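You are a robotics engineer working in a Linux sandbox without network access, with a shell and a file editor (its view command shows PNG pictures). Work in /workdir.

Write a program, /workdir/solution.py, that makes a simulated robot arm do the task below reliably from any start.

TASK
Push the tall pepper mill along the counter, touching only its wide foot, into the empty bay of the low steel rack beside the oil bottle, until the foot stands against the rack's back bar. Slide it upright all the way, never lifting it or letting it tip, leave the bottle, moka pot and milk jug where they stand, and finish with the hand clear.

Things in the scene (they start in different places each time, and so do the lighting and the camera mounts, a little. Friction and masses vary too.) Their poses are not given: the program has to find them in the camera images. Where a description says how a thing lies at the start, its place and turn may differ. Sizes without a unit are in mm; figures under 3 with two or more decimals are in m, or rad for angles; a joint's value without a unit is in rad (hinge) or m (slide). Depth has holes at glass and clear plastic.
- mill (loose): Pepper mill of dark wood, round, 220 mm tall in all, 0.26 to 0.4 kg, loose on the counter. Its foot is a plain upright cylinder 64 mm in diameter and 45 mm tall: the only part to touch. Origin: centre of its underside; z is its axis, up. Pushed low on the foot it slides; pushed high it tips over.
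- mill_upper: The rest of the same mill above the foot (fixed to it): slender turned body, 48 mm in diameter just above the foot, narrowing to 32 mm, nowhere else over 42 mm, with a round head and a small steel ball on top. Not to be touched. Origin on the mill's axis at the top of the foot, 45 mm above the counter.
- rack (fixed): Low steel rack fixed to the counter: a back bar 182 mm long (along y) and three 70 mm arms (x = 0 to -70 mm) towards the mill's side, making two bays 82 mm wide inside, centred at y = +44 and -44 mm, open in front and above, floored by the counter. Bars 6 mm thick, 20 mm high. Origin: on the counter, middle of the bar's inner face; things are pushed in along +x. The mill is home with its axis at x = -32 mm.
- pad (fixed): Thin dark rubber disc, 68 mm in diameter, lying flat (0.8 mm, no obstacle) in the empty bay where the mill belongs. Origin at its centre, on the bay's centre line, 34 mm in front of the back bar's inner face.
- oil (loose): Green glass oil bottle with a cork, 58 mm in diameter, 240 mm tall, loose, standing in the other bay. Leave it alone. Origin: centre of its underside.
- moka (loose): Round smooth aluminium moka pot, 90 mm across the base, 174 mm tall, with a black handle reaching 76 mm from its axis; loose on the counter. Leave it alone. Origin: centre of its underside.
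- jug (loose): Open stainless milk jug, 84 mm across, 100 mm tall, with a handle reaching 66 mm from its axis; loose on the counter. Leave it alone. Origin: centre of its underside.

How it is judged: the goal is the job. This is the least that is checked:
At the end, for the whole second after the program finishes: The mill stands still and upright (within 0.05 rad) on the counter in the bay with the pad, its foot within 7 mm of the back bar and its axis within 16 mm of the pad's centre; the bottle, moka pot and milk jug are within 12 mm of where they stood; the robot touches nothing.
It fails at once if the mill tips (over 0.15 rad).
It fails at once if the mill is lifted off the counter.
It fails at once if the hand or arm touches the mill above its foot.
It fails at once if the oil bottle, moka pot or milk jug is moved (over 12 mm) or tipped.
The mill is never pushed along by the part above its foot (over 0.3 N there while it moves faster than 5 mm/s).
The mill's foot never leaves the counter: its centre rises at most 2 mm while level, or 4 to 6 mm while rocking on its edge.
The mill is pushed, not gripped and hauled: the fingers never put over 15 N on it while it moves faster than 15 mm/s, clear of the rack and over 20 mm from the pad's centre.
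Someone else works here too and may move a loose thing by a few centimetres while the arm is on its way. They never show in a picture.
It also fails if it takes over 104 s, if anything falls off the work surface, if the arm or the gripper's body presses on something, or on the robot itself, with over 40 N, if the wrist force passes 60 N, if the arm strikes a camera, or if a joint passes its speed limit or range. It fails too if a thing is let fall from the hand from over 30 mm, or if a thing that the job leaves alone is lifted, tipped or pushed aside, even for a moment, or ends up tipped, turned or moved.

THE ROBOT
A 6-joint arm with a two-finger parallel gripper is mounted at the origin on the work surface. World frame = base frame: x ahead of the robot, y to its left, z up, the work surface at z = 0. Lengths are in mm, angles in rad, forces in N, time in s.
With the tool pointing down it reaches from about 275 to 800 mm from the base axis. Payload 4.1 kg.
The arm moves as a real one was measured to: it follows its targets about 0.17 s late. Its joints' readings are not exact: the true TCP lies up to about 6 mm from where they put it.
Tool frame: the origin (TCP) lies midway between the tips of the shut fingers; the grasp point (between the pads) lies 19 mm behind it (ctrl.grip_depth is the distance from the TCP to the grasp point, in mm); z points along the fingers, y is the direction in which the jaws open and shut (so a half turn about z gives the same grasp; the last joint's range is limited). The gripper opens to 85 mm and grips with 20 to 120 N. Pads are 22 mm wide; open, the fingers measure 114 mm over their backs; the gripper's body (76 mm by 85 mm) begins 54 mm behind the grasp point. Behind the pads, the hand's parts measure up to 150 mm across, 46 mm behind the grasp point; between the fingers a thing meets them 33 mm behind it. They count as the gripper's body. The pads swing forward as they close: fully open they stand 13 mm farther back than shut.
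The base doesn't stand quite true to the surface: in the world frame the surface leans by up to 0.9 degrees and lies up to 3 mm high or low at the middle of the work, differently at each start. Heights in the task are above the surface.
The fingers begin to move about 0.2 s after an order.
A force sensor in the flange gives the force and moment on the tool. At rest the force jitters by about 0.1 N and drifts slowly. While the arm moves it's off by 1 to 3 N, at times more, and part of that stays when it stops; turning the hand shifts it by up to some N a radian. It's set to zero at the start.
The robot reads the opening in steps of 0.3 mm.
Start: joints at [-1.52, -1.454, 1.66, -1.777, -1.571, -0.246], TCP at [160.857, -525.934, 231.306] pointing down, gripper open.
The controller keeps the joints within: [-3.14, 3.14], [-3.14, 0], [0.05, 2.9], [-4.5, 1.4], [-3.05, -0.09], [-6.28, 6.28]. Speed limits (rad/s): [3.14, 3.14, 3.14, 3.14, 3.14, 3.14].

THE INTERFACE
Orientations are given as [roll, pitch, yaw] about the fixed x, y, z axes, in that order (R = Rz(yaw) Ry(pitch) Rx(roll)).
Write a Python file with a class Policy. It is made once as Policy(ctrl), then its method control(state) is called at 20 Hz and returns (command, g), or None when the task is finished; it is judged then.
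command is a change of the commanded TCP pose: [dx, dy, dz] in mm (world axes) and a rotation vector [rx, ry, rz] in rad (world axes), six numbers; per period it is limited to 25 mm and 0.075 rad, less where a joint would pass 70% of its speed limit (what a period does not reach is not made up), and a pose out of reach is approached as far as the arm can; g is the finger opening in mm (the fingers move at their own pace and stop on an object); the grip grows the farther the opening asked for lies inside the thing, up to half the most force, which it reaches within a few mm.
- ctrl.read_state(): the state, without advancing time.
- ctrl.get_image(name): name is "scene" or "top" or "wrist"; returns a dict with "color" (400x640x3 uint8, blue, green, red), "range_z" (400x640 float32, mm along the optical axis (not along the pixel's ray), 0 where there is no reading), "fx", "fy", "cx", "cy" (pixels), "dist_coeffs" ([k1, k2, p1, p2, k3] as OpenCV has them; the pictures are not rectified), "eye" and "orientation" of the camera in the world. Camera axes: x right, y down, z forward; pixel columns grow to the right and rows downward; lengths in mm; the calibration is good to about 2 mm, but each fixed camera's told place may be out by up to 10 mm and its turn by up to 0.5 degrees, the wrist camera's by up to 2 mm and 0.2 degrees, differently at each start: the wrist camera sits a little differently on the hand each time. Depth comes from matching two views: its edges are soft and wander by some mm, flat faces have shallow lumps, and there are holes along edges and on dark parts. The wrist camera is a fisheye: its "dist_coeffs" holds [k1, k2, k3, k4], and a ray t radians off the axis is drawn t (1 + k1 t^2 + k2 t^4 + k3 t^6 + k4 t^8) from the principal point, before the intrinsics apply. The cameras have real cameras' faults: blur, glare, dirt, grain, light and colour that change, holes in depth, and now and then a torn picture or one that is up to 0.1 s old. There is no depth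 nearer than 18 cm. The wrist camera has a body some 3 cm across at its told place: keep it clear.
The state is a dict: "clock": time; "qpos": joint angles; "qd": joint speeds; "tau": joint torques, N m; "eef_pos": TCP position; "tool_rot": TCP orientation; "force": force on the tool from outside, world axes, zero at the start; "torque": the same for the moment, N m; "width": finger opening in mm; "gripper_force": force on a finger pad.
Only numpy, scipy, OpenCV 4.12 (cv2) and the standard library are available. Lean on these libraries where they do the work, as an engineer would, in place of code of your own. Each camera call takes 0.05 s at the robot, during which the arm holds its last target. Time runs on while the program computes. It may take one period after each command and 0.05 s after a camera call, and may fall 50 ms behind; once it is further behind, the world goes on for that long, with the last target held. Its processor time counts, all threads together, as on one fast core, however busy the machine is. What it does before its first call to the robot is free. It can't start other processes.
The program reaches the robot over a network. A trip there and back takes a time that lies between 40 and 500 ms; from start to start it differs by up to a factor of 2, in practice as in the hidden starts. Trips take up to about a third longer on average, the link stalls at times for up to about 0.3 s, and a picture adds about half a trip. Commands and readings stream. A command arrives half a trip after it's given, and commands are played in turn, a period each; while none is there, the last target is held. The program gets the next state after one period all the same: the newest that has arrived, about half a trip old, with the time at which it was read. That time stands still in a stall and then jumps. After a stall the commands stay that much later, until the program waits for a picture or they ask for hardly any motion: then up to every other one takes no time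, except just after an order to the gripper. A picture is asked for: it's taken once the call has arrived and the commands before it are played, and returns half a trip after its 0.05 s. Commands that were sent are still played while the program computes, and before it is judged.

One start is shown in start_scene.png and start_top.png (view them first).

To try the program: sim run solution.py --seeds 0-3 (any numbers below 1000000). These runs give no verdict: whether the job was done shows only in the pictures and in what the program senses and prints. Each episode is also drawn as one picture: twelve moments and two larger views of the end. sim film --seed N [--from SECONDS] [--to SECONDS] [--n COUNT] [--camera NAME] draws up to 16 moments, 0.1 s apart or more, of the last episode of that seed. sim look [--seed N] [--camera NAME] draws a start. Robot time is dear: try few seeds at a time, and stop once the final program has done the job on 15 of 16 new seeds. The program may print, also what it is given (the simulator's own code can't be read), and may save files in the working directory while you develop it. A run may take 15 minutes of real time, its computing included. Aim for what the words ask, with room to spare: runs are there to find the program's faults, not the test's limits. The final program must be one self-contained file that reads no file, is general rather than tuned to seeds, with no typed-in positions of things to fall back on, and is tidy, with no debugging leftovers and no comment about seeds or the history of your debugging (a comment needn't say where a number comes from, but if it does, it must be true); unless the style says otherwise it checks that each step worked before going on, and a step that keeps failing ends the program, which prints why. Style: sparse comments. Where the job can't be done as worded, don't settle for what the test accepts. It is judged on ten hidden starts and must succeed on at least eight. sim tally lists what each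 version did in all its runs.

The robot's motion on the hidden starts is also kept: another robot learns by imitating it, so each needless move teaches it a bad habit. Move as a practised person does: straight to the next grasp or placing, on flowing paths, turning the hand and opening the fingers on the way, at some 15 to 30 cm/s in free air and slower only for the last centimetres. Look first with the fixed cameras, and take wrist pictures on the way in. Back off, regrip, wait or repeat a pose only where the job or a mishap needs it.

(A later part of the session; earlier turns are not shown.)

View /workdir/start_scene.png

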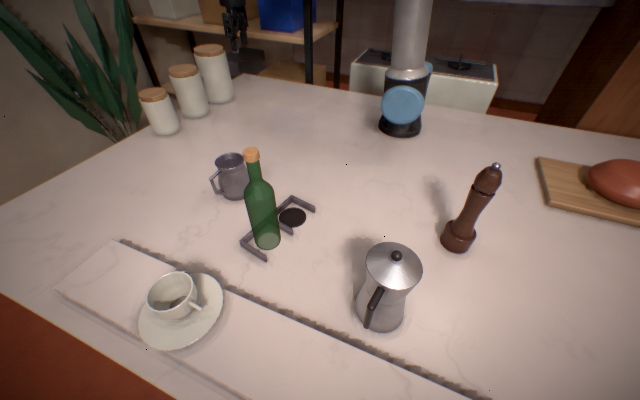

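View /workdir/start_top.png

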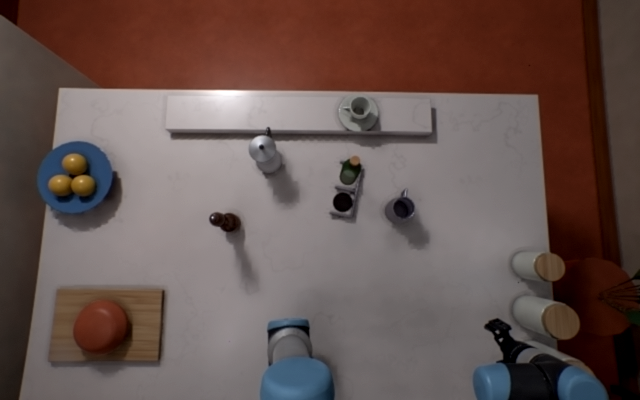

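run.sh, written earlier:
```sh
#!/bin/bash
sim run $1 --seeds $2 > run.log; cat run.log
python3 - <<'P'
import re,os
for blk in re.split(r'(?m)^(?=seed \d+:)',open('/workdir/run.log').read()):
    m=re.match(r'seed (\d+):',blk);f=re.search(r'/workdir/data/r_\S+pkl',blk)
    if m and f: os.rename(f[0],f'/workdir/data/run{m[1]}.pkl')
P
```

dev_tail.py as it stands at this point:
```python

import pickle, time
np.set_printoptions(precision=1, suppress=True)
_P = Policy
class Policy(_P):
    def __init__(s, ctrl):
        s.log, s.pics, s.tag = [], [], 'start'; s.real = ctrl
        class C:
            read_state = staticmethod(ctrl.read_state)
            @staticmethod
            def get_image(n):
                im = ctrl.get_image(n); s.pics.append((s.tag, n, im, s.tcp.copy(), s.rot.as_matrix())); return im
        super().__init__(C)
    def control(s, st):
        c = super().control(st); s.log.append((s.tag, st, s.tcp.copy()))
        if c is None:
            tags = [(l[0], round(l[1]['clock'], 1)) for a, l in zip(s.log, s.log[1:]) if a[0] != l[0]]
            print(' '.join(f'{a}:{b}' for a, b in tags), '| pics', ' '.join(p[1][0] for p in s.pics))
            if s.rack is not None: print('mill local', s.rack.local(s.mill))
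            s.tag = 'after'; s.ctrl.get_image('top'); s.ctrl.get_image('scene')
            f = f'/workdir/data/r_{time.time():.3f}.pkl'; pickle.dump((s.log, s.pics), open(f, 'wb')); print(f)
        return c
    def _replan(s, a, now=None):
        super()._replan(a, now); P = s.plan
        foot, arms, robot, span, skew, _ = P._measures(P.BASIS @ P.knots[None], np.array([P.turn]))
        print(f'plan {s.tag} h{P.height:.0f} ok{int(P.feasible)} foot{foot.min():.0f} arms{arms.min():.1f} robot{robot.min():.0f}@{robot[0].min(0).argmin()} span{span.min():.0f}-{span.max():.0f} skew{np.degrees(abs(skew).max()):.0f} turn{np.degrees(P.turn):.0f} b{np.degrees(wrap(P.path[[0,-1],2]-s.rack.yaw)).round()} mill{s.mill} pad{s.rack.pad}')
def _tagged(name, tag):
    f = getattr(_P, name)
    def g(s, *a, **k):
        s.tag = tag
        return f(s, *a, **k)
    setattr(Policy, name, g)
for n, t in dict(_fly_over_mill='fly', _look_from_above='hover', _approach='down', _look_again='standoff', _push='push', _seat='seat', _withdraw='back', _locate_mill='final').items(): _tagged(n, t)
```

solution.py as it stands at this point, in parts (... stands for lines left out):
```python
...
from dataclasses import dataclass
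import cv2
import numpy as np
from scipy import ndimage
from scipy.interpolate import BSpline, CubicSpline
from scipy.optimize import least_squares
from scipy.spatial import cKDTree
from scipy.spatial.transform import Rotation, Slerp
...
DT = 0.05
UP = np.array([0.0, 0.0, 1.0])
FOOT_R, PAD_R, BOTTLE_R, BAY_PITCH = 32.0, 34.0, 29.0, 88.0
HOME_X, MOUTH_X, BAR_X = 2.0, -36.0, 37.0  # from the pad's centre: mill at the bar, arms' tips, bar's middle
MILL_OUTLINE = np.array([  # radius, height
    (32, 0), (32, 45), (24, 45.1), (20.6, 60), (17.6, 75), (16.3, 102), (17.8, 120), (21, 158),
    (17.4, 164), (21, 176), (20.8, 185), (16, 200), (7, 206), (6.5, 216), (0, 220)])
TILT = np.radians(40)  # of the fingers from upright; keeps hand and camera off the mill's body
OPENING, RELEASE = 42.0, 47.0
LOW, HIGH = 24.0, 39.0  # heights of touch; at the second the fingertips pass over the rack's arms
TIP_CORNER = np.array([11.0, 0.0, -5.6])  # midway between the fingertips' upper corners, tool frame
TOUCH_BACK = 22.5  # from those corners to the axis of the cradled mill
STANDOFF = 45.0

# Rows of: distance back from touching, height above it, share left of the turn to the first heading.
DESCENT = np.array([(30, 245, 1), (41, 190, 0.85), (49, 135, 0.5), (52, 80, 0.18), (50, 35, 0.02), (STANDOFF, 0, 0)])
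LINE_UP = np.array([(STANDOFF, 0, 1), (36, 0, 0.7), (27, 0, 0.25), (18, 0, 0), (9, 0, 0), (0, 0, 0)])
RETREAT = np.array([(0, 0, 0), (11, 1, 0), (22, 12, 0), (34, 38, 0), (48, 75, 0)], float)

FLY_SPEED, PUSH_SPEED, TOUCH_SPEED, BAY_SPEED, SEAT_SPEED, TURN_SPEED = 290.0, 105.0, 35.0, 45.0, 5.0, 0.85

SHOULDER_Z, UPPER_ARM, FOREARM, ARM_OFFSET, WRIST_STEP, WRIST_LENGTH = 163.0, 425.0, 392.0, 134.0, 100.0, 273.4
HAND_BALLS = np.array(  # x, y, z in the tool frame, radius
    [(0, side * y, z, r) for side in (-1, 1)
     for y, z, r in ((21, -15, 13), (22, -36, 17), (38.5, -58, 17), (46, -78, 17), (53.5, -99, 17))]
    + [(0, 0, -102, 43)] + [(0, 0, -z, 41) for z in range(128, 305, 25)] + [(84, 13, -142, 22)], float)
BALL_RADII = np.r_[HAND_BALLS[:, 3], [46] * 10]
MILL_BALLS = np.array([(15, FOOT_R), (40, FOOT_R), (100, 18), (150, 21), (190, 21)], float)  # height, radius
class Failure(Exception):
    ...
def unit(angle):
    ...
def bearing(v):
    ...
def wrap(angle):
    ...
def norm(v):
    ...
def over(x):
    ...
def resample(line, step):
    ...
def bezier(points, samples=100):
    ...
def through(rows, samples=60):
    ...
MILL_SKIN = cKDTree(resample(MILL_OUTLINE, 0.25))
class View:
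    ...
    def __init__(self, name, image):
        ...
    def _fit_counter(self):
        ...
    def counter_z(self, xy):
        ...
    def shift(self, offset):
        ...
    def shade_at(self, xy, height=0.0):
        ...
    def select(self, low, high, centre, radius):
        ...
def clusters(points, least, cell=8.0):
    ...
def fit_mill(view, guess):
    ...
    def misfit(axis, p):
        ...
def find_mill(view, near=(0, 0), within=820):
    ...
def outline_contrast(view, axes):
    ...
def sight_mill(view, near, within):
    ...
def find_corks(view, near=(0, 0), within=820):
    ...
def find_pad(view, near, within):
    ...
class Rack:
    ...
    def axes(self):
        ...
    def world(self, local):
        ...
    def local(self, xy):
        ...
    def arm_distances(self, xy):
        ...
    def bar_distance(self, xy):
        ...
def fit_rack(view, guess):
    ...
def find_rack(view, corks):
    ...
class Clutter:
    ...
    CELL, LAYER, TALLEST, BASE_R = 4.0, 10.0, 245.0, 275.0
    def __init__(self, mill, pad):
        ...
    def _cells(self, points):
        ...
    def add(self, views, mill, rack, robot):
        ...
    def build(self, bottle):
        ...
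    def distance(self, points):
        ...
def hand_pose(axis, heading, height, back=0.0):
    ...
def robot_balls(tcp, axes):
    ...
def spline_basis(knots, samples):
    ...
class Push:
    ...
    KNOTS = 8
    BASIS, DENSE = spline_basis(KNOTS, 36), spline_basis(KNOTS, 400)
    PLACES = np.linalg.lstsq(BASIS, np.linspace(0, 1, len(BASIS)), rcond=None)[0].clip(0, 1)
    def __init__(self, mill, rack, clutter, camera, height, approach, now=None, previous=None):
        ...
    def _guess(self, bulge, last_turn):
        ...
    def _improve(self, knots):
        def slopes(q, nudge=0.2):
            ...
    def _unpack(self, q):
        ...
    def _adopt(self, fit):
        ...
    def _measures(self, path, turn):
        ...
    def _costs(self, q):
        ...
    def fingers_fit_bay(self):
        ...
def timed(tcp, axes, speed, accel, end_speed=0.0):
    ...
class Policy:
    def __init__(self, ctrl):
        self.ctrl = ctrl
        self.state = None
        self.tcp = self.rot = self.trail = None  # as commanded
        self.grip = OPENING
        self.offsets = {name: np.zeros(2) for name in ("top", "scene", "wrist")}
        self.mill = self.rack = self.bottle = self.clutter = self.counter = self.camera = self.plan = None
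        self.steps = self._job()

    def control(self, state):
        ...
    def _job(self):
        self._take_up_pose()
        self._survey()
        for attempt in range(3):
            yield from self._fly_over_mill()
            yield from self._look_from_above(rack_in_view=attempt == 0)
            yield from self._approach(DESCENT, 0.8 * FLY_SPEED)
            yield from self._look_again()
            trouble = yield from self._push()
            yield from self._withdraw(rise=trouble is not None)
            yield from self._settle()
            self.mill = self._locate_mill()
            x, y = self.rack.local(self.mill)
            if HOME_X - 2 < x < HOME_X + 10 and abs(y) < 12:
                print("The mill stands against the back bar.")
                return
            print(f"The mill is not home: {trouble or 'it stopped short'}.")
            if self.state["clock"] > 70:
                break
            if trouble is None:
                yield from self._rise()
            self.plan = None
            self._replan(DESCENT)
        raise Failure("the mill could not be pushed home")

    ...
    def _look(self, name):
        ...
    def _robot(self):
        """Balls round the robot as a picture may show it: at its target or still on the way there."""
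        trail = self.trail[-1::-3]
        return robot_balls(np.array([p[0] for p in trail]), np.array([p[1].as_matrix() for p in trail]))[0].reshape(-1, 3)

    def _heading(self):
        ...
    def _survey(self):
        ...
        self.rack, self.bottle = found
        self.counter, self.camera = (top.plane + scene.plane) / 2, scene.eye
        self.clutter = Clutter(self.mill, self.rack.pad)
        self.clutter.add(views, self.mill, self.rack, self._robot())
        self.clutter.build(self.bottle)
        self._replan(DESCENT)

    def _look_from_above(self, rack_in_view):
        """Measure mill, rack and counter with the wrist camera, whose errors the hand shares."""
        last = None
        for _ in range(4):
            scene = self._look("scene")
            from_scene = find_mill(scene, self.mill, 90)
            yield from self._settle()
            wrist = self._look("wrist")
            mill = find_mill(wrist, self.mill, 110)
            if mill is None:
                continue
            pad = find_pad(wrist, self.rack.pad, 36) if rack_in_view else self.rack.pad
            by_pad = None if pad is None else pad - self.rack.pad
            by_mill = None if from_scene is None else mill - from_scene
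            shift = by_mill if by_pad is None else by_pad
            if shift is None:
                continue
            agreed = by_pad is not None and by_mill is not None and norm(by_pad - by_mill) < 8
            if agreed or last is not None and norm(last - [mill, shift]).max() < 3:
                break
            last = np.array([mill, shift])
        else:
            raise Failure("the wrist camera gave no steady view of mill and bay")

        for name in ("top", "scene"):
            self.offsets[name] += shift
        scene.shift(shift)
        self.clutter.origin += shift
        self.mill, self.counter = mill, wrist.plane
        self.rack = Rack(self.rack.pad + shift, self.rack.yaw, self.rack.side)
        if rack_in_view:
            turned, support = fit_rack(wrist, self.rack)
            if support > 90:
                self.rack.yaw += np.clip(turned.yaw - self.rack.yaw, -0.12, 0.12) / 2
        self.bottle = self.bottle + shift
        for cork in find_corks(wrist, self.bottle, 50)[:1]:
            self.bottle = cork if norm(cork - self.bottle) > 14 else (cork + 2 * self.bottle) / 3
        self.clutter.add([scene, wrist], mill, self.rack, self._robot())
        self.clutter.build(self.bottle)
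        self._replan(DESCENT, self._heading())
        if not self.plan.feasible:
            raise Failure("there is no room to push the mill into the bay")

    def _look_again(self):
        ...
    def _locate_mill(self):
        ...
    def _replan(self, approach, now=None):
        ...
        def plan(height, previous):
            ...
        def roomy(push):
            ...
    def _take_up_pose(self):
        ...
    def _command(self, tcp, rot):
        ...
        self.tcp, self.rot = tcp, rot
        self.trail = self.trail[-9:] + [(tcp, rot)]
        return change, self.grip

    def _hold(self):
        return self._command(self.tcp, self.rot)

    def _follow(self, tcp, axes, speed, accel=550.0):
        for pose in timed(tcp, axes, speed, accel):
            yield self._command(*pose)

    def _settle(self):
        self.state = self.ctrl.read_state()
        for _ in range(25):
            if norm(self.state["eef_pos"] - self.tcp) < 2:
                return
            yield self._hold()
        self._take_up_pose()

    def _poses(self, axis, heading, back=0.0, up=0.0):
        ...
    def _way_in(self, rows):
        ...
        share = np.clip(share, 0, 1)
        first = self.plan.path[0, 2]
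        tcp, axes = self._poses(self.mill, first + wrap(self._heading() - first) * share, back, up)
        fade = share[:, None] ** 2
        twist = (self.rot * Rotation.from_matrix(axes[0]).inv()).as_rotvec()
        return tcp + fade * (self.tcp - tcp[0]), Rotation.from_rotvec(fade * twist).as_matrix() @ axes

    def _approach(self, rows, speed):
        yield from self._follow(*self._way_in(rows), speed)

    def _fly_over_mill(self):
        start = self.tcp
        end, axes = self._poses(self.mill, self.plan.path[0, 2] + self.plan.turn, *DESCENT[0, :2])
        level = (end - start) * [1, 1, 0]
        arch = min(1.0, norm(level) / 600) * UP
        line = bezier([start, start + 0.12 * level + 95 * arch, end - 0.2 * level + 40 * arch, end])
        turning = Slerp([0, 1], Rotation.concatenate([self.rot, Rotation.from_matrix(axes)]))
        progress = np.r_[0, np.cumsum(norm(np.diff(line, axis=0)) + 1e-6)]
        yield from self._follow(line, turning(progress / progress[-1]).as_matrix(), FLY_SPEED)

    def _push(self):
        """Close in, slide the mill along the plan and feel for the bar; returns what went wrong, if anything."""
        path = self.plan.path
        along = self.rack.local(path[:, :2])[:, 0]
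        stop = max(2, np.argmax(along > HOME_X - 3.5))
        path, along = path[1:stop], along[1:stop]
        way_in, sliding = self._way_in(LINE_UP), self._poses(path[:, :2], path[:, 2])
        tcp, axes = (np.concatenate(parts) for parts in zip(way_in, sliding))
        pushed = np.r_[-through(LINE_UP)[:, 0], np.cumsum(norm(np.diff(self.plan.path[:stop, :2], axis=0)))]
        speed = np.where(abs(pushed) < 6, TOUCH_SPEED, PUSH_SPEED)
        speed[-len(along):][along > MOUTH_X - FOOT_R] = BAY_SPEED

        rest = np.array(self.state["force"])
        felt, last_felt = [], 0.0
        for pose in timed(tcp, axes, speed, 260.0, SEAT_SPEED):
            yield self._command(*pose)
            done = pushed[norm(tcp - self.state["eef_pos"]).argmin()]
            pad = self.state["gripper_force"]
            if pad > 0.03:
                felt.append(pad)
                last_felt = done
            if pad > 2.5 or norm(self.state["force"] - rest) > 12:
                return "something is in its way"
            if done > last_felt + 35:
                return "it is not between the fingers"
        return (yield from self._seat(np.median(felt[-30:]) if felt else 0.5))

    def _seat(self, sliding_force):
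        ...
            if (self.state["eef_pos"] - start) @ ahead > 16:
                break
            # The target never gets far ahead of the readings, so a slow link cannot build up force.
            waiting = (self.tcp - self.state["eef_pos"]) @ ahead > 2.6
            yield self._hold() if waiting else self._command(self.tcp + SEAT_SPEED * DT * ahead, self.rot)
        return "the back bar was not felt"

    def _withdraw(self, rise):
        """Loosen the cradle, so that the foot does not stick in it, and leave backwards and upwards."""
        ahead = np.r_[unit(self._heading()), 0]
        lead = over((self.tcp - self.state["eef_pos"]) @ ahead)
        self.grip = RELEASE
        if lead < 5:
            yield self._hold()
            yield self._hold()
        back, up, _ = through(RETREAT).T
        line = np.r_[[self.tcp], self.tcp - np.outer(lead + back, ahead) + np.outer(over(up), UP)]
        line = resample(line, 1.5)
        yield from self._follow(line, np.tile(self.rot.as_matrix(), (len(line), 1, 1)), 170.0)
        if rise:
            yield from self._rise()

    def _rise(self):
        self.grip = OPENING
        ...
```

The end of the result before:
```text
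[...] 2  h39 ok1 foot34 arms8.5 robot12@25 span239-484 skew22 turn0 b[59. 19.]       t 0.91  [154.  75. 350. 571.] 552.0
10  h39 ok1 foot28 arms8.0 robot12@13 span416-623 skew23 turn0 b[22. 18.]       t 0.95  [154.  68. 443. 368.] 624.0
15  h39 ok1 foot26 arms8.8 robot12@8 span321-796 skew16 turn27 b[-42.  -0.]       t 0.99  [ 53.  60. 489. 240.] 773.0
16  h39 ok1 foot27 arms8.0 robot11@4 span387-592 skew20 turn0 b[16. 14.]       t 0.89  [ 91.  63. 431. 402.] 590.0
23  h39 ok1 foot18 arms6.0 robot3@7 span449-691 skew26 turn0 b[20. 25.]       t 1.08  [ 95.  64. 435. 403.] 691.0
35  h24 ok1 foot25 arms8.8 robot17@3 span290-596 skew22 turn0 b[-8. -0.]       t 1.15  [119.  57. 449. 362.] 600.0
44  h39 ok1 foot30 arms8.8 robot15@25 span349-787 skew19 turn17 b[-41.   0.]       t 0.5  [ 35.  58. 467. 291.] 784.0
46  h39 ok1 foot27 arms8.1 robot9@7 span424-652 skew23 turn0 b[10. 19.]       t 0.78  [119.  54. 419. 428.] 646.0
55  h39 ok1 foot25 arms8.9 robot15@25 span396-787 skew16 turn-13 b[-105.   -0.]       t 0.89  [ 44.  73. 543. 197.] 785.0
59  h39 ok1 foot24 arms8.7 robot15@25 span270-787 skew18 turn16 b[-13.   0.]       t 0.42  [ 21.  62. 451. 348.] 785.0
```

```bash
cd /workdir; python3 - <<'E'
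s=open('solution.py').read()
s=s.replace("start + 0.12 * level + 95 * arch, end - 0.2 * level + 40 * arch","start + 0.12 * level + 115 * arch, end - 0.2 * level + 45 * arch")
s=s.replace("for attempt in range(3):","for _ in range(3):").replace("self._look_from_above(rack_in_view=attempt == 0)","self._look_from_above()")
s=s.replace("""    def _look_from_above(self, rack_in_view):
        \"\"\"Measure mill, rack and counter with the wrist camera, whose errors the hand shares.\"\"\"
""","""    def _look_from_above(self):
        \"\"\"Measure mill, rack and counter with the wrist camera, whose errors the hand shares.\"\"\"
        rack_in_view = norm(self.mill - self.rack.pad) > 2.3 * FOOT_R
""")
s=s.replace("""            yield from self._withdraw(rise=trouble is not None)
""","""            yield from self._withdraw()
""").replace("""            if trouble is None:
                yield from self._rise()
""","""            yield from self._rise()
""").replace("def _withdraw(self, rise):","def _withdraw(self):").replace("""        if rise:
            yield from self._rise()
""","")
open('solution.py','w').write(s)
E
cat solution.py dev_tail.py > dev.py
cat dev.py - > fa.py <<'E'
_Q=Policy
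class Policy(_Q):
    n=0
    def _push(s):
        s.n+=1
        if s.n==1:
            s.plan.path=s.plan.path.copy(); k=np.argmax(s.rack.local(s.plan.path[:,:2])[:,0]>-22); s.plan.path[k:]=s.plan.path[k]
            s.plan.path=np.r_[s.plan.path[:k],[np.r_[s.rack.world((5,0)),0]]]
        return super()._push()
    def _seat(s,f):
        if s.n==1:
            for _ in range(6): yield s._hold()
            return None
        return (yield from super()._seat(f))
E
cat dev.py - > fb.py <<'E'
_Q=Policy
class Policy(_Q):
    n=0
    def _approach(s,*a):
        s.n+=1
        if s.n==1: s.mill=s.mill-95*unit(s._heading()); s._replan(DESCENT,s._heading())
        return super()._approach(*a)
    def _look_again(s):
        if s.n>1: yield from super()._look_again()
E
cat dev.py - > fc.py <<'E'
_Q=Policy
class Policy(_Q):
    n=0
    def _approach(s,*a):
        s.n+=1
        if s.n==1:
            r=s.rack; s.rack=Rack(r.world((0,-13*r.side)),r.yaw,r.side); s._replan(DESCENT,s._heading()); s.true=r
        return super()._approach(*a)
    def _withdraw(s):
        s.rack=s.true
        return super()._withdraw()
E
for p in "fa 9" "fb 20" "fc 26"; do set -- $p; ./run.sh $1.py $2 | grep -v 'drawn\|pkl\|printed\|^1 run' | sed 's/(forces.*limit)//'; done; python3 audit.py 9 20 26
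```

View /workdir/m.png

```text
seed 9: ran (23.32 s, 0.52 s of it while the program computed)
  peaks : {'wrist_N': 9.69, 'joint_speed': 0.39}; upsets: ['mill was moved 22 mm at 5.6 s']
    plan start h24 ok1 foot25 arms9.0 robot28@25 span386-559 skew8 turn0 b[13.  0.] mill[482.9 174.8] pad[ 510.5 -113.5]
    plan hover h24 ok1 foot25 arms9.0 robot28@25 span373-547 skew7 turn0 b[12.  0.] mill[470.  167.4] pad[ 500.4 -117.8]
    plan standoff h24 ok1 foot25 arms9.0 robot30@2 span373-434 skew3 turn-0 b[13.  0.] mill[450.2 155.1] pad[ 500.4 -117.8]
    The mill is not home: it stopped short.
    plan final h24 ok1 foot25 arms8.5 robot30@2 span372-475 skew11 turn0 b[1. 0.] mill[497.9 -97.1] pad[ 500.4 -117.8]
    plan hover h24 ok1 foot28 arms8.9 robot30@2 span373-476 skew9 turn0 b[1. 0.] mill[498.2 -96.2] pad[ 500.4 -117.8]
    The mill stands against the back bar.
    down:4.2 push:6.3 back:11.6 final:13.0 fly:14.5 down:15.0 push:17.1 seat:18.8 back:19.9 final:21.3 | pics t s s w s w w s w s w
    mill local [ 3.  -0.6]
seed 20: ran (25.31 s, 0.56 s of it while the program computed)
  peaks : {'wrist_N': 10.57, 'joint_speed': 0.43}; upsets: ['mill was moved 26 mm at 3.9 s']
    plan start h24 ok1 foot25 arms8.9 robot27@0 span345-466 skew1 turn0 b[28.  0.] mill[444.9 128.4] pad[ 519.7 -111.5]
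    plan hover h24 ok1 foot21 arms8.9 robot27@0 span331-473 skew3 turn-1 b[29.  1.] mill[425.6 150.9] pad[ 523.8 -102.8]
    plan hover h24 ok1 foot21 arms8.9 robot27@0 span344-517 skew3 turn-2 b[30.  1.] mill[380.7 234.6] pad[ 523.8 -102.8]
    The mill is not home: it is not between the fingers.
    plan final h24 ok1 foot21 arms8.9 robot27@0 span333-458 skew1 turn0 b[32.  1.] mill[427.2 153.4] pad[ 523.8 -102.8]
    plan hover h24 ok1 foot25 arms8.9 robot27@0 span330-455 skew2 turn0 b[32.  1.] mill[426.6 150.5] pad[ 524.  -103.2]
    The mill stands against the back bar.
    down:4.0 push:7.0 back:8.9 final:10.6 fly:12.3 down:13.2 push:15.4 seat:20.5 back:21.8 final:23.1 | pics t s s w s w w s s w s w
    mill local [ 2.9 -0.4]
seed 26: ran (23.06 s, 0.63 s of it while the program computed)
  peaks : {'wrist_N': 9.79, 'joint_speed': 0.4}
    plan start h24 ok1 foot25 arms8.9 robot31@0 span362-475 skew1 turn0 b[23.  0.] mill[475.1 114.7] pad[ 562.2 -137.3]
    plan hover h24 ok1 foot25 arms8.9 robot31@0 span366-479 skew1 turn-0 b[23.  0.] mill[484.5 112.8] pad[ 576.3 -138.9]
    plan hover h24 ok1 foot38 arms8.9 robot40@2 span374-479 skew1 turn1 b[22.  0.] mill[484.5 112.8] pad[ 563.3 -140. ]
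    The mill is not home: something is in its way.
    plan final h39 ok1 foot25 arms-0.3 robot31@0 span370-470 skew23 turn0 b[19.  0.] mill[ 564.4 -108.8] pad[ 576.3 -138.9]
    plan hover h39 ok1 foot25 arms-0.9 robot31@0 span366-470 skew23 turn-1 b[19.  0.] mill[ 563.7 -107.8] pad[ 576.3 -138.9]
    The mill stands against the back bar.
    down:4.0 push:6.2 back:10.3 final:11.7 fly:13.2 down:13.9 push:16.1 seat:18.3 back:19.6 final:21.0 | pics t s s w s w s w s w
    mill local [2.7 0.5]
seed 9: jug 0.4mm(q1.00) oil 0.3mm(q1.00) moka 0.8mm(q1.00) | pad slide 0.32 max 0.55 zeros 23 seat max 3.7
seed 20: jug 0.7mm(q1.00) oil 0.3mm(q1.00) moka 0.5mm(q1.00) | pad slide 0.45 max 0.53 zeros 0 seat max 4.1
seed 26: moka 0.0mm(q1.00) oil 0.7mm(q1.00) jug 0.5mm(q1.00) | pad slide 0.30 max 2.28 zeros 24 seat max 4.2
```

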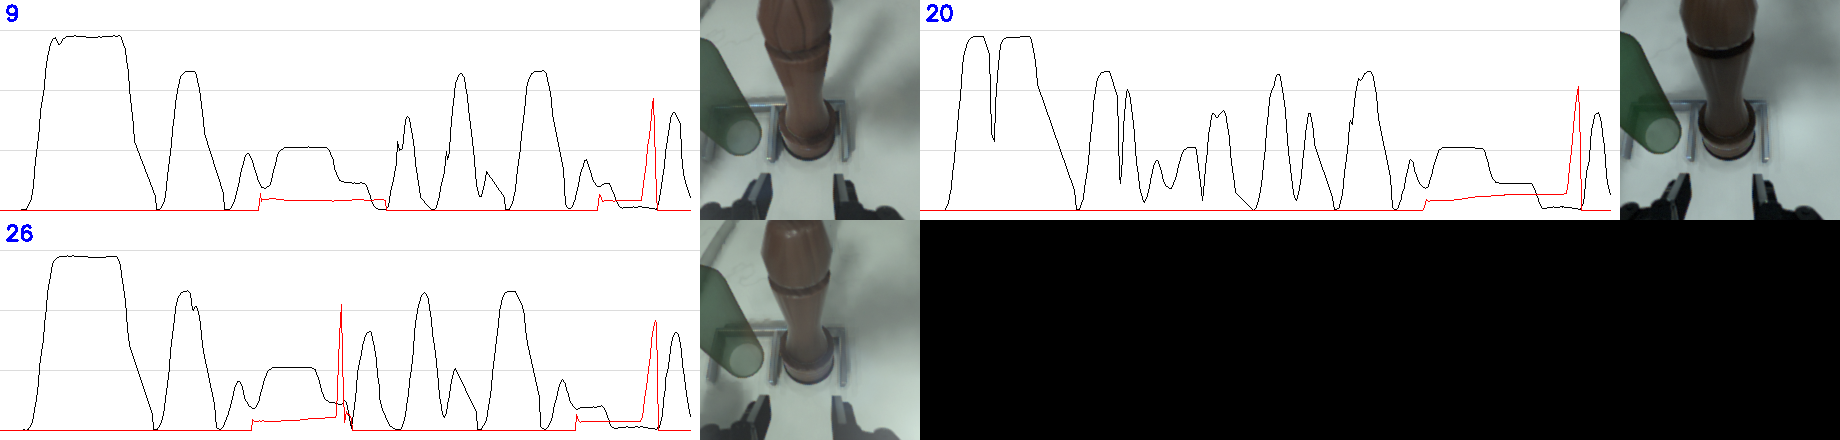

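```bash
cd /workdir; python3 - <<'E'
s=open('solution.py').read()
s=s.replace("""            yield from self._approach(DESCENT, 0.8 * FLY_SPEED)
""","""            yield from self._follow(*self._way_in(DESCENT), DESCENT_SPEED)
""").replace("""    def _approach(self, rows, speed):
        yield from self._follow(*self._way_in(rows), speed)

""","")
s=s.replace("FLY_SPEED, PUSH_SPEED, TOUCH_SPEED, BAY_SPEED, SEAT_SPEED, TURN_SPEED = 290.0, 105.0, 35.0, 45.0, 5.0, 0.85",
"FLY_SPEED, DESCENT_SPEED, RETREAT_SPEED, TURN_SPEED = 290.0, 230.0, 170.0, 0.85\nPUSH_SPEED, BAY_SPEED, TOUCH_SPEED, SEAT_SPEED = 105.0, 45.0, 35.0, 5.0")
s=s.replace("            if HOME_X - 2 < x < HOME_X + 10 and abs(y) < 12:","            if HOME_X - (1 if trouble else 3.5) < x < HOME_X + 10 and abs(y) < 12:")
s=s.replace("""            if pad > 2.5 or norm(self.state["force"] - rest) > 12:
                return "something is in its way"
""","""            rest += 0.05 * (self.state["force"] - rest)
            if pad > 2.5 or norm(self.state["force"] - rest) > 10:
                return "something is in its way"
""")
a=s.index("        back, up, _ = through(RETREAT).T")
s=s[:a]+'''        back, up, _ = through(RETREAT).T
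        line = self.tcp - np.outer(lead + back, ahead) + np.outer(over(up), UP)
        yield from self._carry_along(np.r_[[self.tcp], line], RETREAT_SPEED)

    def _rise(self):
        self.grip = OPENING
        top = self.tcp + (DESCENT[0, 1] - RETREAT[-1, 1]) * UP
        yield from self._carry_along(np.array([self.tcp, top]), DESCENT_SPEED)
'''
s=s.replace("""    def _settle(self):""","""    def _carry_along(self, line, speed):
        line = resample(line, 1.5)
        yield from self._follow(line, np.tile(self.rot.as_matrix(), (len(line), 1, 1)), speed)

    def _settle(self):""")
s=s.replace("""        trail = self.trail[-1::-3]
        return robot_balls(np.array([p[0] for p in trail]), np.array([p[1].as_matrix() for p in trail]))[0].reshape(-1, 3)
""","""        return np.concatenate([robot_balls(tcp, rot.as_matrix())[0] for tcp, rot in self.trail[::-3]])
""")
s=s.replace("""    def _follow(self, tcp, axes, speed, accel=550.0):
        for pose in timed(tcp, axes, speed, accel):""","""    def _follow(self, tcp, axes, speed):
        for pose in timed(tcp, axes, speed, accel=550.0):""")
s=s.replace("timed(tcp, axes, speed, 260.0, SEAT_SPEED)","timed(tcp, axes, speed, accel=260.0, end_speed=SEAT_SPEED)")
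s=s.replace("""        for _ in range(3):
            yield from self._fly_over_mill()""","""        for tries_left in (2, 1, 0):
            yield from self._fly_over_mill()""").replace("""if self.state["clock"] > 70:""","""if not tries_left or self.state["clock"] > 70:""")
s=s.replace("""            yield from self._rise()
            self.plan = None
            self._replan(DESCENT)
""","""            self.plan = None
            self._replan(DESCENT)
            yield from self._rise()
""")
open('solution.py','w').write(s)
t=open('dev_tail.py').read().replace("_approach='down', ","");open('dev_tail.py','w').write(t)
E
awk 'length>120' solution.py; wc -l solution.py; sed -n '1,42p;/^class Policy/,$p' solution.py
```

```text
814 solution.py
"""Slide the pepper mill into the rack's empty bay, cradling its foot between two fingertips."""
from dataclasses import dataclass

import cv2
import numpy as np
from scipy import ndimage
from scipy.interpolate import BSpline, CubicSpline
from scipy.optimize import least_squares
from scipy.spatial import cKDTree
from scipy.spatial.transform import Rotation, Slerp

cv2.setNumThreads(1)

DT = 0.05
UP = np.array([0.0, 0.0, 1.0])

FOOT_R, PAD_R, BOTTLE_R, BAY_PITCH = 32.0, 34.0, 29.0, 88.0
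HOME_X, MOUTH_X, BAR_X = 2.0, -36.0, 37.0  # from the pad's centre: mill at the bar, arms' tips, bar's middle
MILL_OUTLINE = np.array([  # radius, height
    (32, 0), (32, 45), (24, 45.1), (20.6, 60), (17.6, 75), (16.3, 102), (17.8, 120), (21, 158),
    (17.4, 164), (21, 176), (20.8, 185), (16, 200), (7, 206), (6.5, 216), (0, 220)])

TILT = np.radians(40)  # of the fingers from upright; keeps hand and camera off the mill's body
OPENING, RELEASE = 42.0, 47.0
LOW, HIGH = 24.0, 39.0  # heights of touch; at the second the fingertips pass over the rack's arms
TIP_CORNER = np.array([11.0, 0.0, -5.6])  # midway between the fingertips' upper corners, tool frame
TOUCH_BACK = 22.5  # from those corners to the axis of the cradled mill
STANDOFF = 45.0

# Rows of: distance back from touching, height above it, share left of the turn to the first heading.
DESCENT = np.array([(30, 245, 1), (41, 190, 0.85), (49, 135, 0.5), (52, 80, 0.18), (50, 35, 0.02), (STANDOFF, 0, 0)])
LINE_UP = np.array([(STANDOFF, 0, 1), (36, 0, 0.7), (27, 0, 0.25), (18, 0, 0), (9, 0, 0), (0, 0, 0)])
RETREAT = np.array([(0, 0, 0), (11, 1, 0), (22, 12, 0), (34, 38, 0), (48, 75, 0)], float)

FLY_SPEED, DESCENT_SPEED, RETREAT_SPEED, TURN_SPEED = 290.0, 230.0, 170.0, 0.85
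PUSH_SPEED, BAY_SPEED, TOUCH_SPEED, SEAT_SPEED = 105.0, 45.0, 35.0, 5.0

SHOULDER_Z, UPPER_ARM, FOREARM, ARM_OFFSET, WRIST_STEP, WRIST_LENGTH = 163.0, 425.0, 392.0, 134.0, 100.0, 273.4
HAND_BALLS = np.array(  # x, y, z in the tool frame, radius
    [(0, side * y, z, r) for side in (-1, 1)
     for y, z, r in ((21, -15, 13), (22, -36, 17), (38.5, -58, 17), (46, -78, 17), (53.5, -99, 17))]
    + [(0, 0, -102, 43)] + [(0, 0, -z, 41) for z in range(128, 305, 25)] + [(84, 13, -142, 22)], float)
class Policy:
    def __init__(self, ctrl):
        self.ctrl = ctrl
        self.state = None
        self.tcp = self.rot = self.trail = None  # as commanded
        self.grip = OPENING
        self.offsets = {name: np.zeros(2) for name in ("top", "scene", "wrist")}
        self.mill = self.rack = self.bottle = self.clutter = self.counter = self.camera = self.plan = None
        self.steps = self._job()

    def control(self, state):
        self.state = state
        try:
            return next(self.steps, None)
        except Failure as failure:
            print(f"Stopped: {failure}.")
            return None

    def _job(self):
        self._take_up_pose()
        self._survey()
        for tries_left in (2, 1, 0):
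            yield from self._fly_over_mill()
            yield from self._look_from_above()
            yield from self._follow(*self._way_in(DESCENT), DESCENT_SPEED)
            yield from self._look_again()
            trouble = yield from self._push()
            yield from self._withdraw()
            yield from self._settle()
            self.mill = self._locate_mill()
            x, y = self.rack.local(self.mill)
            if HOME_X - (1 if trouble else 3.5) < x < HOME_X + 10 and abs(y) < 12:
                print("The mill stands against the back bar.")
                return
            print(f"The mill is not home: {trouble or 'it stopped short'}.")
            if not tries_left or self.state["clock"] > 70:
                break
            self.plan = None
            self._replan(DESCENT)
            yield from self._rise()
        raise Failure("the mill could not be pushed home")

    # Looking

    def _look(self, name):
        for _ in range(4):
            view = View(name, self.ctrl.get_image(name))
            if view.usable:
                view.shift(self.offsets[name])
                return view
        raise Failure(f"the {name} camera does not show the counter")

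    def _robot(self):
        """Balls round the robot as a picture may show it: at its target or still on the way there."""
        return np.concatenate([robot_balls(tcp, rot.as_matrix())[0] for tcp, rot in self.trail[::-3]])

    def _heading(self):
        return bearing(self.rot.as_matrix()[:, 2])

    def _survey(self):
        """Find everything with the fixed cameras, bringing the scene camera into line with the top one."""
        for _ in range(4):
            top, scene = views = self._look("top"), self._look("scene")
            from_top, from_scene = find_mill(top), find_mill(scene)
            self.mill = from_scene if from_top is None else from_top
            if self.mill is None:
                continue
            if from_top is not None and from_scene is not None and norm(from_top - from_scene) < 45:
                self.offsets["scene"] += from_top - from_scene
                scene.shift(from_top - from_scene)
            racks = (find_rack(view, find_corks(corked)) for corked in views for view in views)
            found = next(filter(None, racks), None)
            if found:
                break
        else:
            raise Failure("the mill was not found" if self.mill is None else "the rack's empty bay was not found")
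        self.rack, self.bottle = found
        self.counter, self.camera = (top.plane + scene.plane) / 2, scene.eye
        self.clutter = Clutter(self.mill, self.rack.pad)
        self.clutter.add(views, self.mill, self.rack, self._robot())
        self.clutter.build(self.bottle)
        self._replan(DESCENT)

    def _look_from_above(self):
        """Measure mill, rack and counter with the wrist camera, whose errors the hand shares."""
        rack_in_view = norm(self.mill - self.rack.pad) > 2.3 * FOOT_R
        last = None
        for _ in range(4):
            scene = self._look("scene")
            from_scene = find_mill(scene, self.mill, 90)
            yield from self._settle()
            wrist = self._look("wrist")
            mill = find_mill(wrist, self.mill, 110)
            if mill is None:
                continue
            pad = find_pad(wrist, self.rack.pad, 36) if rack_in_view else self.rack.pad
            by_pad = None if pad is None else pad - self.rack.pad
            by_mill = None if from_scene is None else mill - from_scene
            shift = by_mill if by_pad is None else by_pad
            if shift is None:
                continue
            agreed = by_pad is not None and by_mill is not None and norm(by_pad - by_mill) < 8
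            if agreed or last is not None and norm(last - [mill, shift]).max() < 3:
                break
            last = np.array([mill, shift])
        else:
            raise Failure("the wrist camera gave no steady view of mill and bay")

        for name in ("top", "scene"):
            self.offsets[name] += shift
        scene.shift(shift)
        self.clutter.origin += shift
        self.mill, self.counter = mill, wrist.plane
        self.rack = Rack(self.rack.pad + shift, self.rack.yaw, self.rack.side)
        if rack_in_view:
            turned, support = fit_rack(wrist, self.rack)
            if support > 90:
                self.rack.yaw += np.clip(turned.yaw - self.rack.yaw, -0.12, 0.12) / 2
        self.bottle = self.bottle + shift
        for cork in find_corks(wrist, self.bottle, 50)[:1]:
            self.bottle = cork if norm(cork - self.bottle) > 14 else (cork + 2 * self.bottle) / 3
        self.clutter.add([scene, wrist], mill, self.rack, self._robot())
        self.clutter.build(self.bottle)
        self._replan(DESCENT, self._heading())
        if not self.plan.feasible:
            raise Failure("there is no room to push the mill into the bay")

    def _look_again(self):
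        """Just before touching: has anything been moved?"""
        scene = self._look("scene")
        mill = find_mill(scene, self.mill, 90)
        if mill is None or norm(mill - self.mill) > 7:
            yield from self._settle()
            near, within = (self.mill, 55) if mill is None else (mill, 10)
            sightings = (sight_mill(self._look("wrist"), near, within) for _ in range(2))
            mill = next((seen for seen in sightings if seen is not None), mill)
            if mill is None:
                mill = self._locate_mill()
        moved = norm(mill - self.mill) > 7
        if moved:
            self.mill = mill
        crowded = self.clutter.add([scene], self.mill, self.rack, self._robot()) > 150
        if crowded:
            self.clutter.build(self.bottle)
        if moved or crowded:
            self._replan(LINE_UP, self._heading())
            if not self.plan.feasible:
                raise Failure("things have been moved and there is no room left to push the mill into the bay")

    def _locate_mill(self):
        expected = self.tcp[:2] + 70 * unit(self._heading())
        for name in ("wrist", "scene", "top") * 2:
            view = self._look(name)
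            mill = fit_mill(view, expected)
            if mill is None:
                mill = find_mill(view, expected, 500)
            if mill is not None:
                return mill
        raise Failure("the mill is out of sight")

    def _replan(self, approach, now=None):
        """Plan the push: low on the foot where there is ample room, otherwise above the rack's arms."""
        def plan(height, previous):
            return Push(self.mill, self.rack, self.clutter, self.camera, height, approach, now, previous)

        def roomy(push):
            return push.feasible and push.room > 14 and push.fingers_fit_bay()

        if self.plan is None:
            high = plan(HIGH, None)
            low = plan(LOW, high) if roomy(high) else None
            self.plan = low if low and roomy(low) else high
        else:
            self.plan = plan(self.plan.height, self.plan)
            if self.plan.height == LOW and not roomy(self.plan):
                self.plan = plan(HIGH, self.plan)

    # Moving

    def _take_up_pose(self):
        self.tcp = np.array(self.state["eef_pos"], float)
        self.rot = Rotation.from_euler("xyz", self.state["tool_rot"])
        self.trail = [(self.tcp, self.rot)]

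    def _command(self, tcp, rot):
        change = np.r_[tcp - self.tcp, (rot * self.rot.inv()).as_rotvec()]
        self.tcp, self.rot = tcp, rot
        self.trail = self.trail[-9:] + [(tcp, rot)]
        return change, self.grip

    def _hold(self):
        return self._command(self.tcp, self.rot)

    def _follow(self, tcp, axes, speed):
        for pose in timed(tcp, axes, speed, accel=550.0):
            yield self._command(*pose)

    def _carry_along(self, line, speed):
        line = resample(line, 1.5)
        yield from self._follow(line, np.tile(self.rot.as_matrix(), (len(line), 1, 1)), speed)

    def _settle(self):
        self.state = self.ctrl.read_state()
        for _ in range(25):
            if norm(self.state["eef_pos"] - self.tcp) < 2:
                return
            yield self._hold()
        self._take_up_pose()

    def _poses(self, axis, heading, back=0.0, up=0.0):
        tcp, axes = hand_pose(axis, heading, self.plan.height + up, back)
        tcp[..., 2] += tcp[..., :2] @ self.counter[:2] + self.counter[2]
        return tcp, axes

    def _way_in(self, rows):
        """Poses along an approach to the mill, blended in from where the hand is."""
        back, up, share = through(rows).T
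        share = np.clip(share, 0, 1)
        first = self.plan.path[0, 2]
        tcp, axes = self._poses(self.mill, first + wrap(self._heading() - first) * share, back, up)
        fade = share[:, None] ** 2
        twist = (self.rot * Rotation.from_matrix(axes[0]).inv()).as_rotvec()
        return tcp + fade * (self.tcp - tcp[0]), Rotation.from_rotvec(fade * twist).as_matrix() @ axes

    def _fly_over_mill(self):
        start = self.tcp
        end, axes = self._poses(self.mill, self.plan.path[0, 2] + self.plan.turn, *DESCENT[0, :2])
        level = (end - start) * [1, 1, 0]
        arch = min(1.0, norm(level) / 600) * UP
        line = bezier([start, start + 0.12 * level + 115 * arch, end - 0.2 * level + 45 * arch, end])
        turning = Slerp([0, 1], Rotation.concatenate([self.rot, Rotation.from_matrix(axes)]))
        progress = np.r_[0, np.cumsum(norm(np.diff(line, axis=0)) + 1e-6)]
        yield from self._follow(line, turning(progress / progress[-1]).as_matrix(), FLY_SPEED)

    def _push(self):
        """Close in, slide the mill along the plan and feel for the bar; returns what went wrong, if anything."""
        path = self.plan.path
        along = self.rack.local(path[:, :2])[:, 0]
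        stop = max(2, np.argmax(along > HOME_X - 3.5))
        path, along = path[1:stop], along[1:stop]
        way_in, sliding = self._way_in(LINE_UP), self._poses(path[:, :2], path[:, 2])
        tcp, axes = (np.concatenate(parts) for parts in zip(way_in, sliding))
        pushed = np.r_[-through(LINE_UP)[:, 0], np.cumsum(norm(np.diff(self.plan.path[:stop, :2], axis=0)))]
        speed = np.where(abs(pushed) < 6, TOUCH_SPEED, PUSH_SPEED)
        speed[-len(along):][along > MOUTH_X - FOOT_R] = BAY_SPEED

        rest = np.array(self.state["force"])
        felt, last_felt = [], 0.0
        for pose in timed(tcp, axes, speed, accel=260.0, end_speed=SEAT_SPEED):
            yield self._command(*pose)
            done = pushed[norm(tcp - self.state["eef_pos"]).argmin()]
            pad = self.state["gripper_force"]
            if pad > 0.03:
                felt.append(pad)
                last_felt = done
            rest += 0.05 * (self.state["force"] - rest)
            if pad > 2.5 or norm(self.state["force"] - rest) > 10:
                return "something is in its way"
            if done > last_felt + 35:
                return "it is not between the fingers"
        return (yield from self._seat(np.median(felt[-30:]) if felt else 0.5))

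    def _seat(self, sliding_force):
        ahead = np.r_[unit(self.rack.yaw), self.counter[:2] @ unit(self.rack.yaw)]
        start, rest = self.tcp, np.array(self.state["force"])
        for _ in range(140):
            if self.state["gripper_force"] > 1.3 * sliding_force + 0.5 or (rest - self.state["force"]) @ ahead > 7:
                return None
            if (self.state["eef_pos"] - start) @ ahead > 16:
                break
            # The target never gets far ahead of the readings, so a slow link cannot build up force.
            waiting = (self.tcp - self.state["eef_pos"]) @ ahead > 2.6
            yield self._hold() if waiting else self._command(self.tcp + SEAT_SPEED * DT * ahead, self.rot)
        return "the back bar was not felt"

    def _withdraw(self):
        """Loosen the cradle, so that the foot does not stick in it, and leave backwards and upwards."""
        ahead = np.r_[unit(self._heading()), 0]
        lead = over((self.tcp - self.state["eef_pos"]) @ ahead)
        self.grip = RELEASE
        if lead < 5:
            yield self._hold()
            yield self._hold()
        back, up, _ = through(RETREAT).T
        line = self.tcp - np.outer(lead + back, ahead) + np.outer(over(up), UP)
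        yield from self._carry_along(np.r_[[self.tcp], line], RETREAT_SPEED)

    def _rise(self):
        self.grip = OPENING
        top = self.tcp + (DESCENT[0, 1] - RETREAT[-1, 1]) * UP
        yield from self._carry_along(np.array([self.tcp, top]), DESCENT_SPEED)
```

```bash
cd /workdir; python3 - <<'E'
s=open('solution.py').read()
s=s.replace("""        path = self.plan.path
        along = self.rack.local(path[:, :2])[:, 0]
        stop = max(2, np.argmax(along > HOME_X - 3.5))
        path, along = path[1:stop], along[1:stop]
        way_in, sliding = self._way_in(LINE_UP), self._poses(path[:, :2], path[:, 2])
""","""        to_home = norm(self.plan.path[:, :2] - self.plan.path[-1, :2])
        stop = max(2, np.argmax(to_home < 3.5))
        path = self.plan.path[:stop]
        way_in, sliding = self._way_in(LINE_UP), self._poses(path[1:, :2], path[1:, 2])
""").replace("np.diff(self.plan.path[:stop, :2], axis=0)","np.diff(path[:, :2], axis=0)").replace("""        speed[-len(along):][along > MOUTH_X - FOOT_R] = BAY_SPEED
""","""        speed[1 - stop:][to_home[1:stop] < HOME_X - MOUTH_X + FOOT_R] = BAY_SPEED
""")
open('solution.py','w').write(s)
E
sim run solution.py --seeds 1000-1007 | tee f1.log | sed 's/(forces.*limit)//' | grep -v printed
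```

```text
seed 1000: ran (17.27 s, 0.76 s of it while the program computed)
  peaks : {'wrist_N': 10.23, 'joint_speed': 0.37}; upsets: ['mill was moved 30 mm at 3.8 s']
    The mill stands against the back bar.
seed 1001: ran (19.07 s, 0.85 s of it while the program computed)
  peaks : {'wrist_N': 10.99, 'joint_speed': 0.36}; upsets: ['mill was moved 31 mm at 6.5 s']
    The mill stands against the back bar.
seed 1002: ran (17.89 s, 1.01 s of it while the program computed)
  peaks : {'wrist_N': 10.77, 'joint_speed': 0.4}
    The mill stands against the back bar.
seed 1003: ran (15.99 s, 0.57 s of it while the program computed)
  peaks : {'wrist_N': 9.81, 'joint_speed': 0.37}; upsets: ['mill was moved 34 mm at 3.8 s']
    The mill stands against the back bar.
seed 1004: ran (15.67 s, 0.58 s of it while the program computed)
  peaks : {'wrist_N': 10.61, 'joint_speed': 0.31}; upsets: ['mill was moved 32 mm at 5.2 s']
    The mill stands against the back bar.
seed 1005: ran (17.27 s, 0.53 s of it while the program computed)
  peaks : {'wrist_N': 11.51, 'joint_speed': 0.36}
    The mill stands against the back bar.
seed 1006: ran (19.67 s, 0.78 s of it while the program computed)
  peaks : {'wrist_N': 10.73, 'joint_speed': 0.33}; upsets: ['mill was moved 27 mm at 6.5 s']
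    The mill stands against the back bar.
seed 1007: ran (15.43 s, 0.78 s of it while the program computed)
  peaks : {'wrist_N': 8.81, 'joint_speed': 0.36}; upsets: ['mill was moved 19 mm at 3.9 s']
    The mill stands against the back bar.
seed 1000 drawn, picture: /workdir/pics/film_87_1000.png
seed 1001 drawn, picture: /workdir/pics/film_87_1001.png
seed 1002 drawn, picture: /workdir/pics/film_87_1002.png
seed 1003 drawn, picture: /workdir/pics/film_87_1003.png
seed 1004 drawn, picture: /workdir/pics/film_87_1004.png
seed 1005 drawn, picture: /workdir/pics/film_87_1005.png
seed 1006 drawn, picture: /workdir/pics/film_87_1006.png
seed 1007 drawn, picture: /workdir/pics/film_87_1007.png
8 run
```

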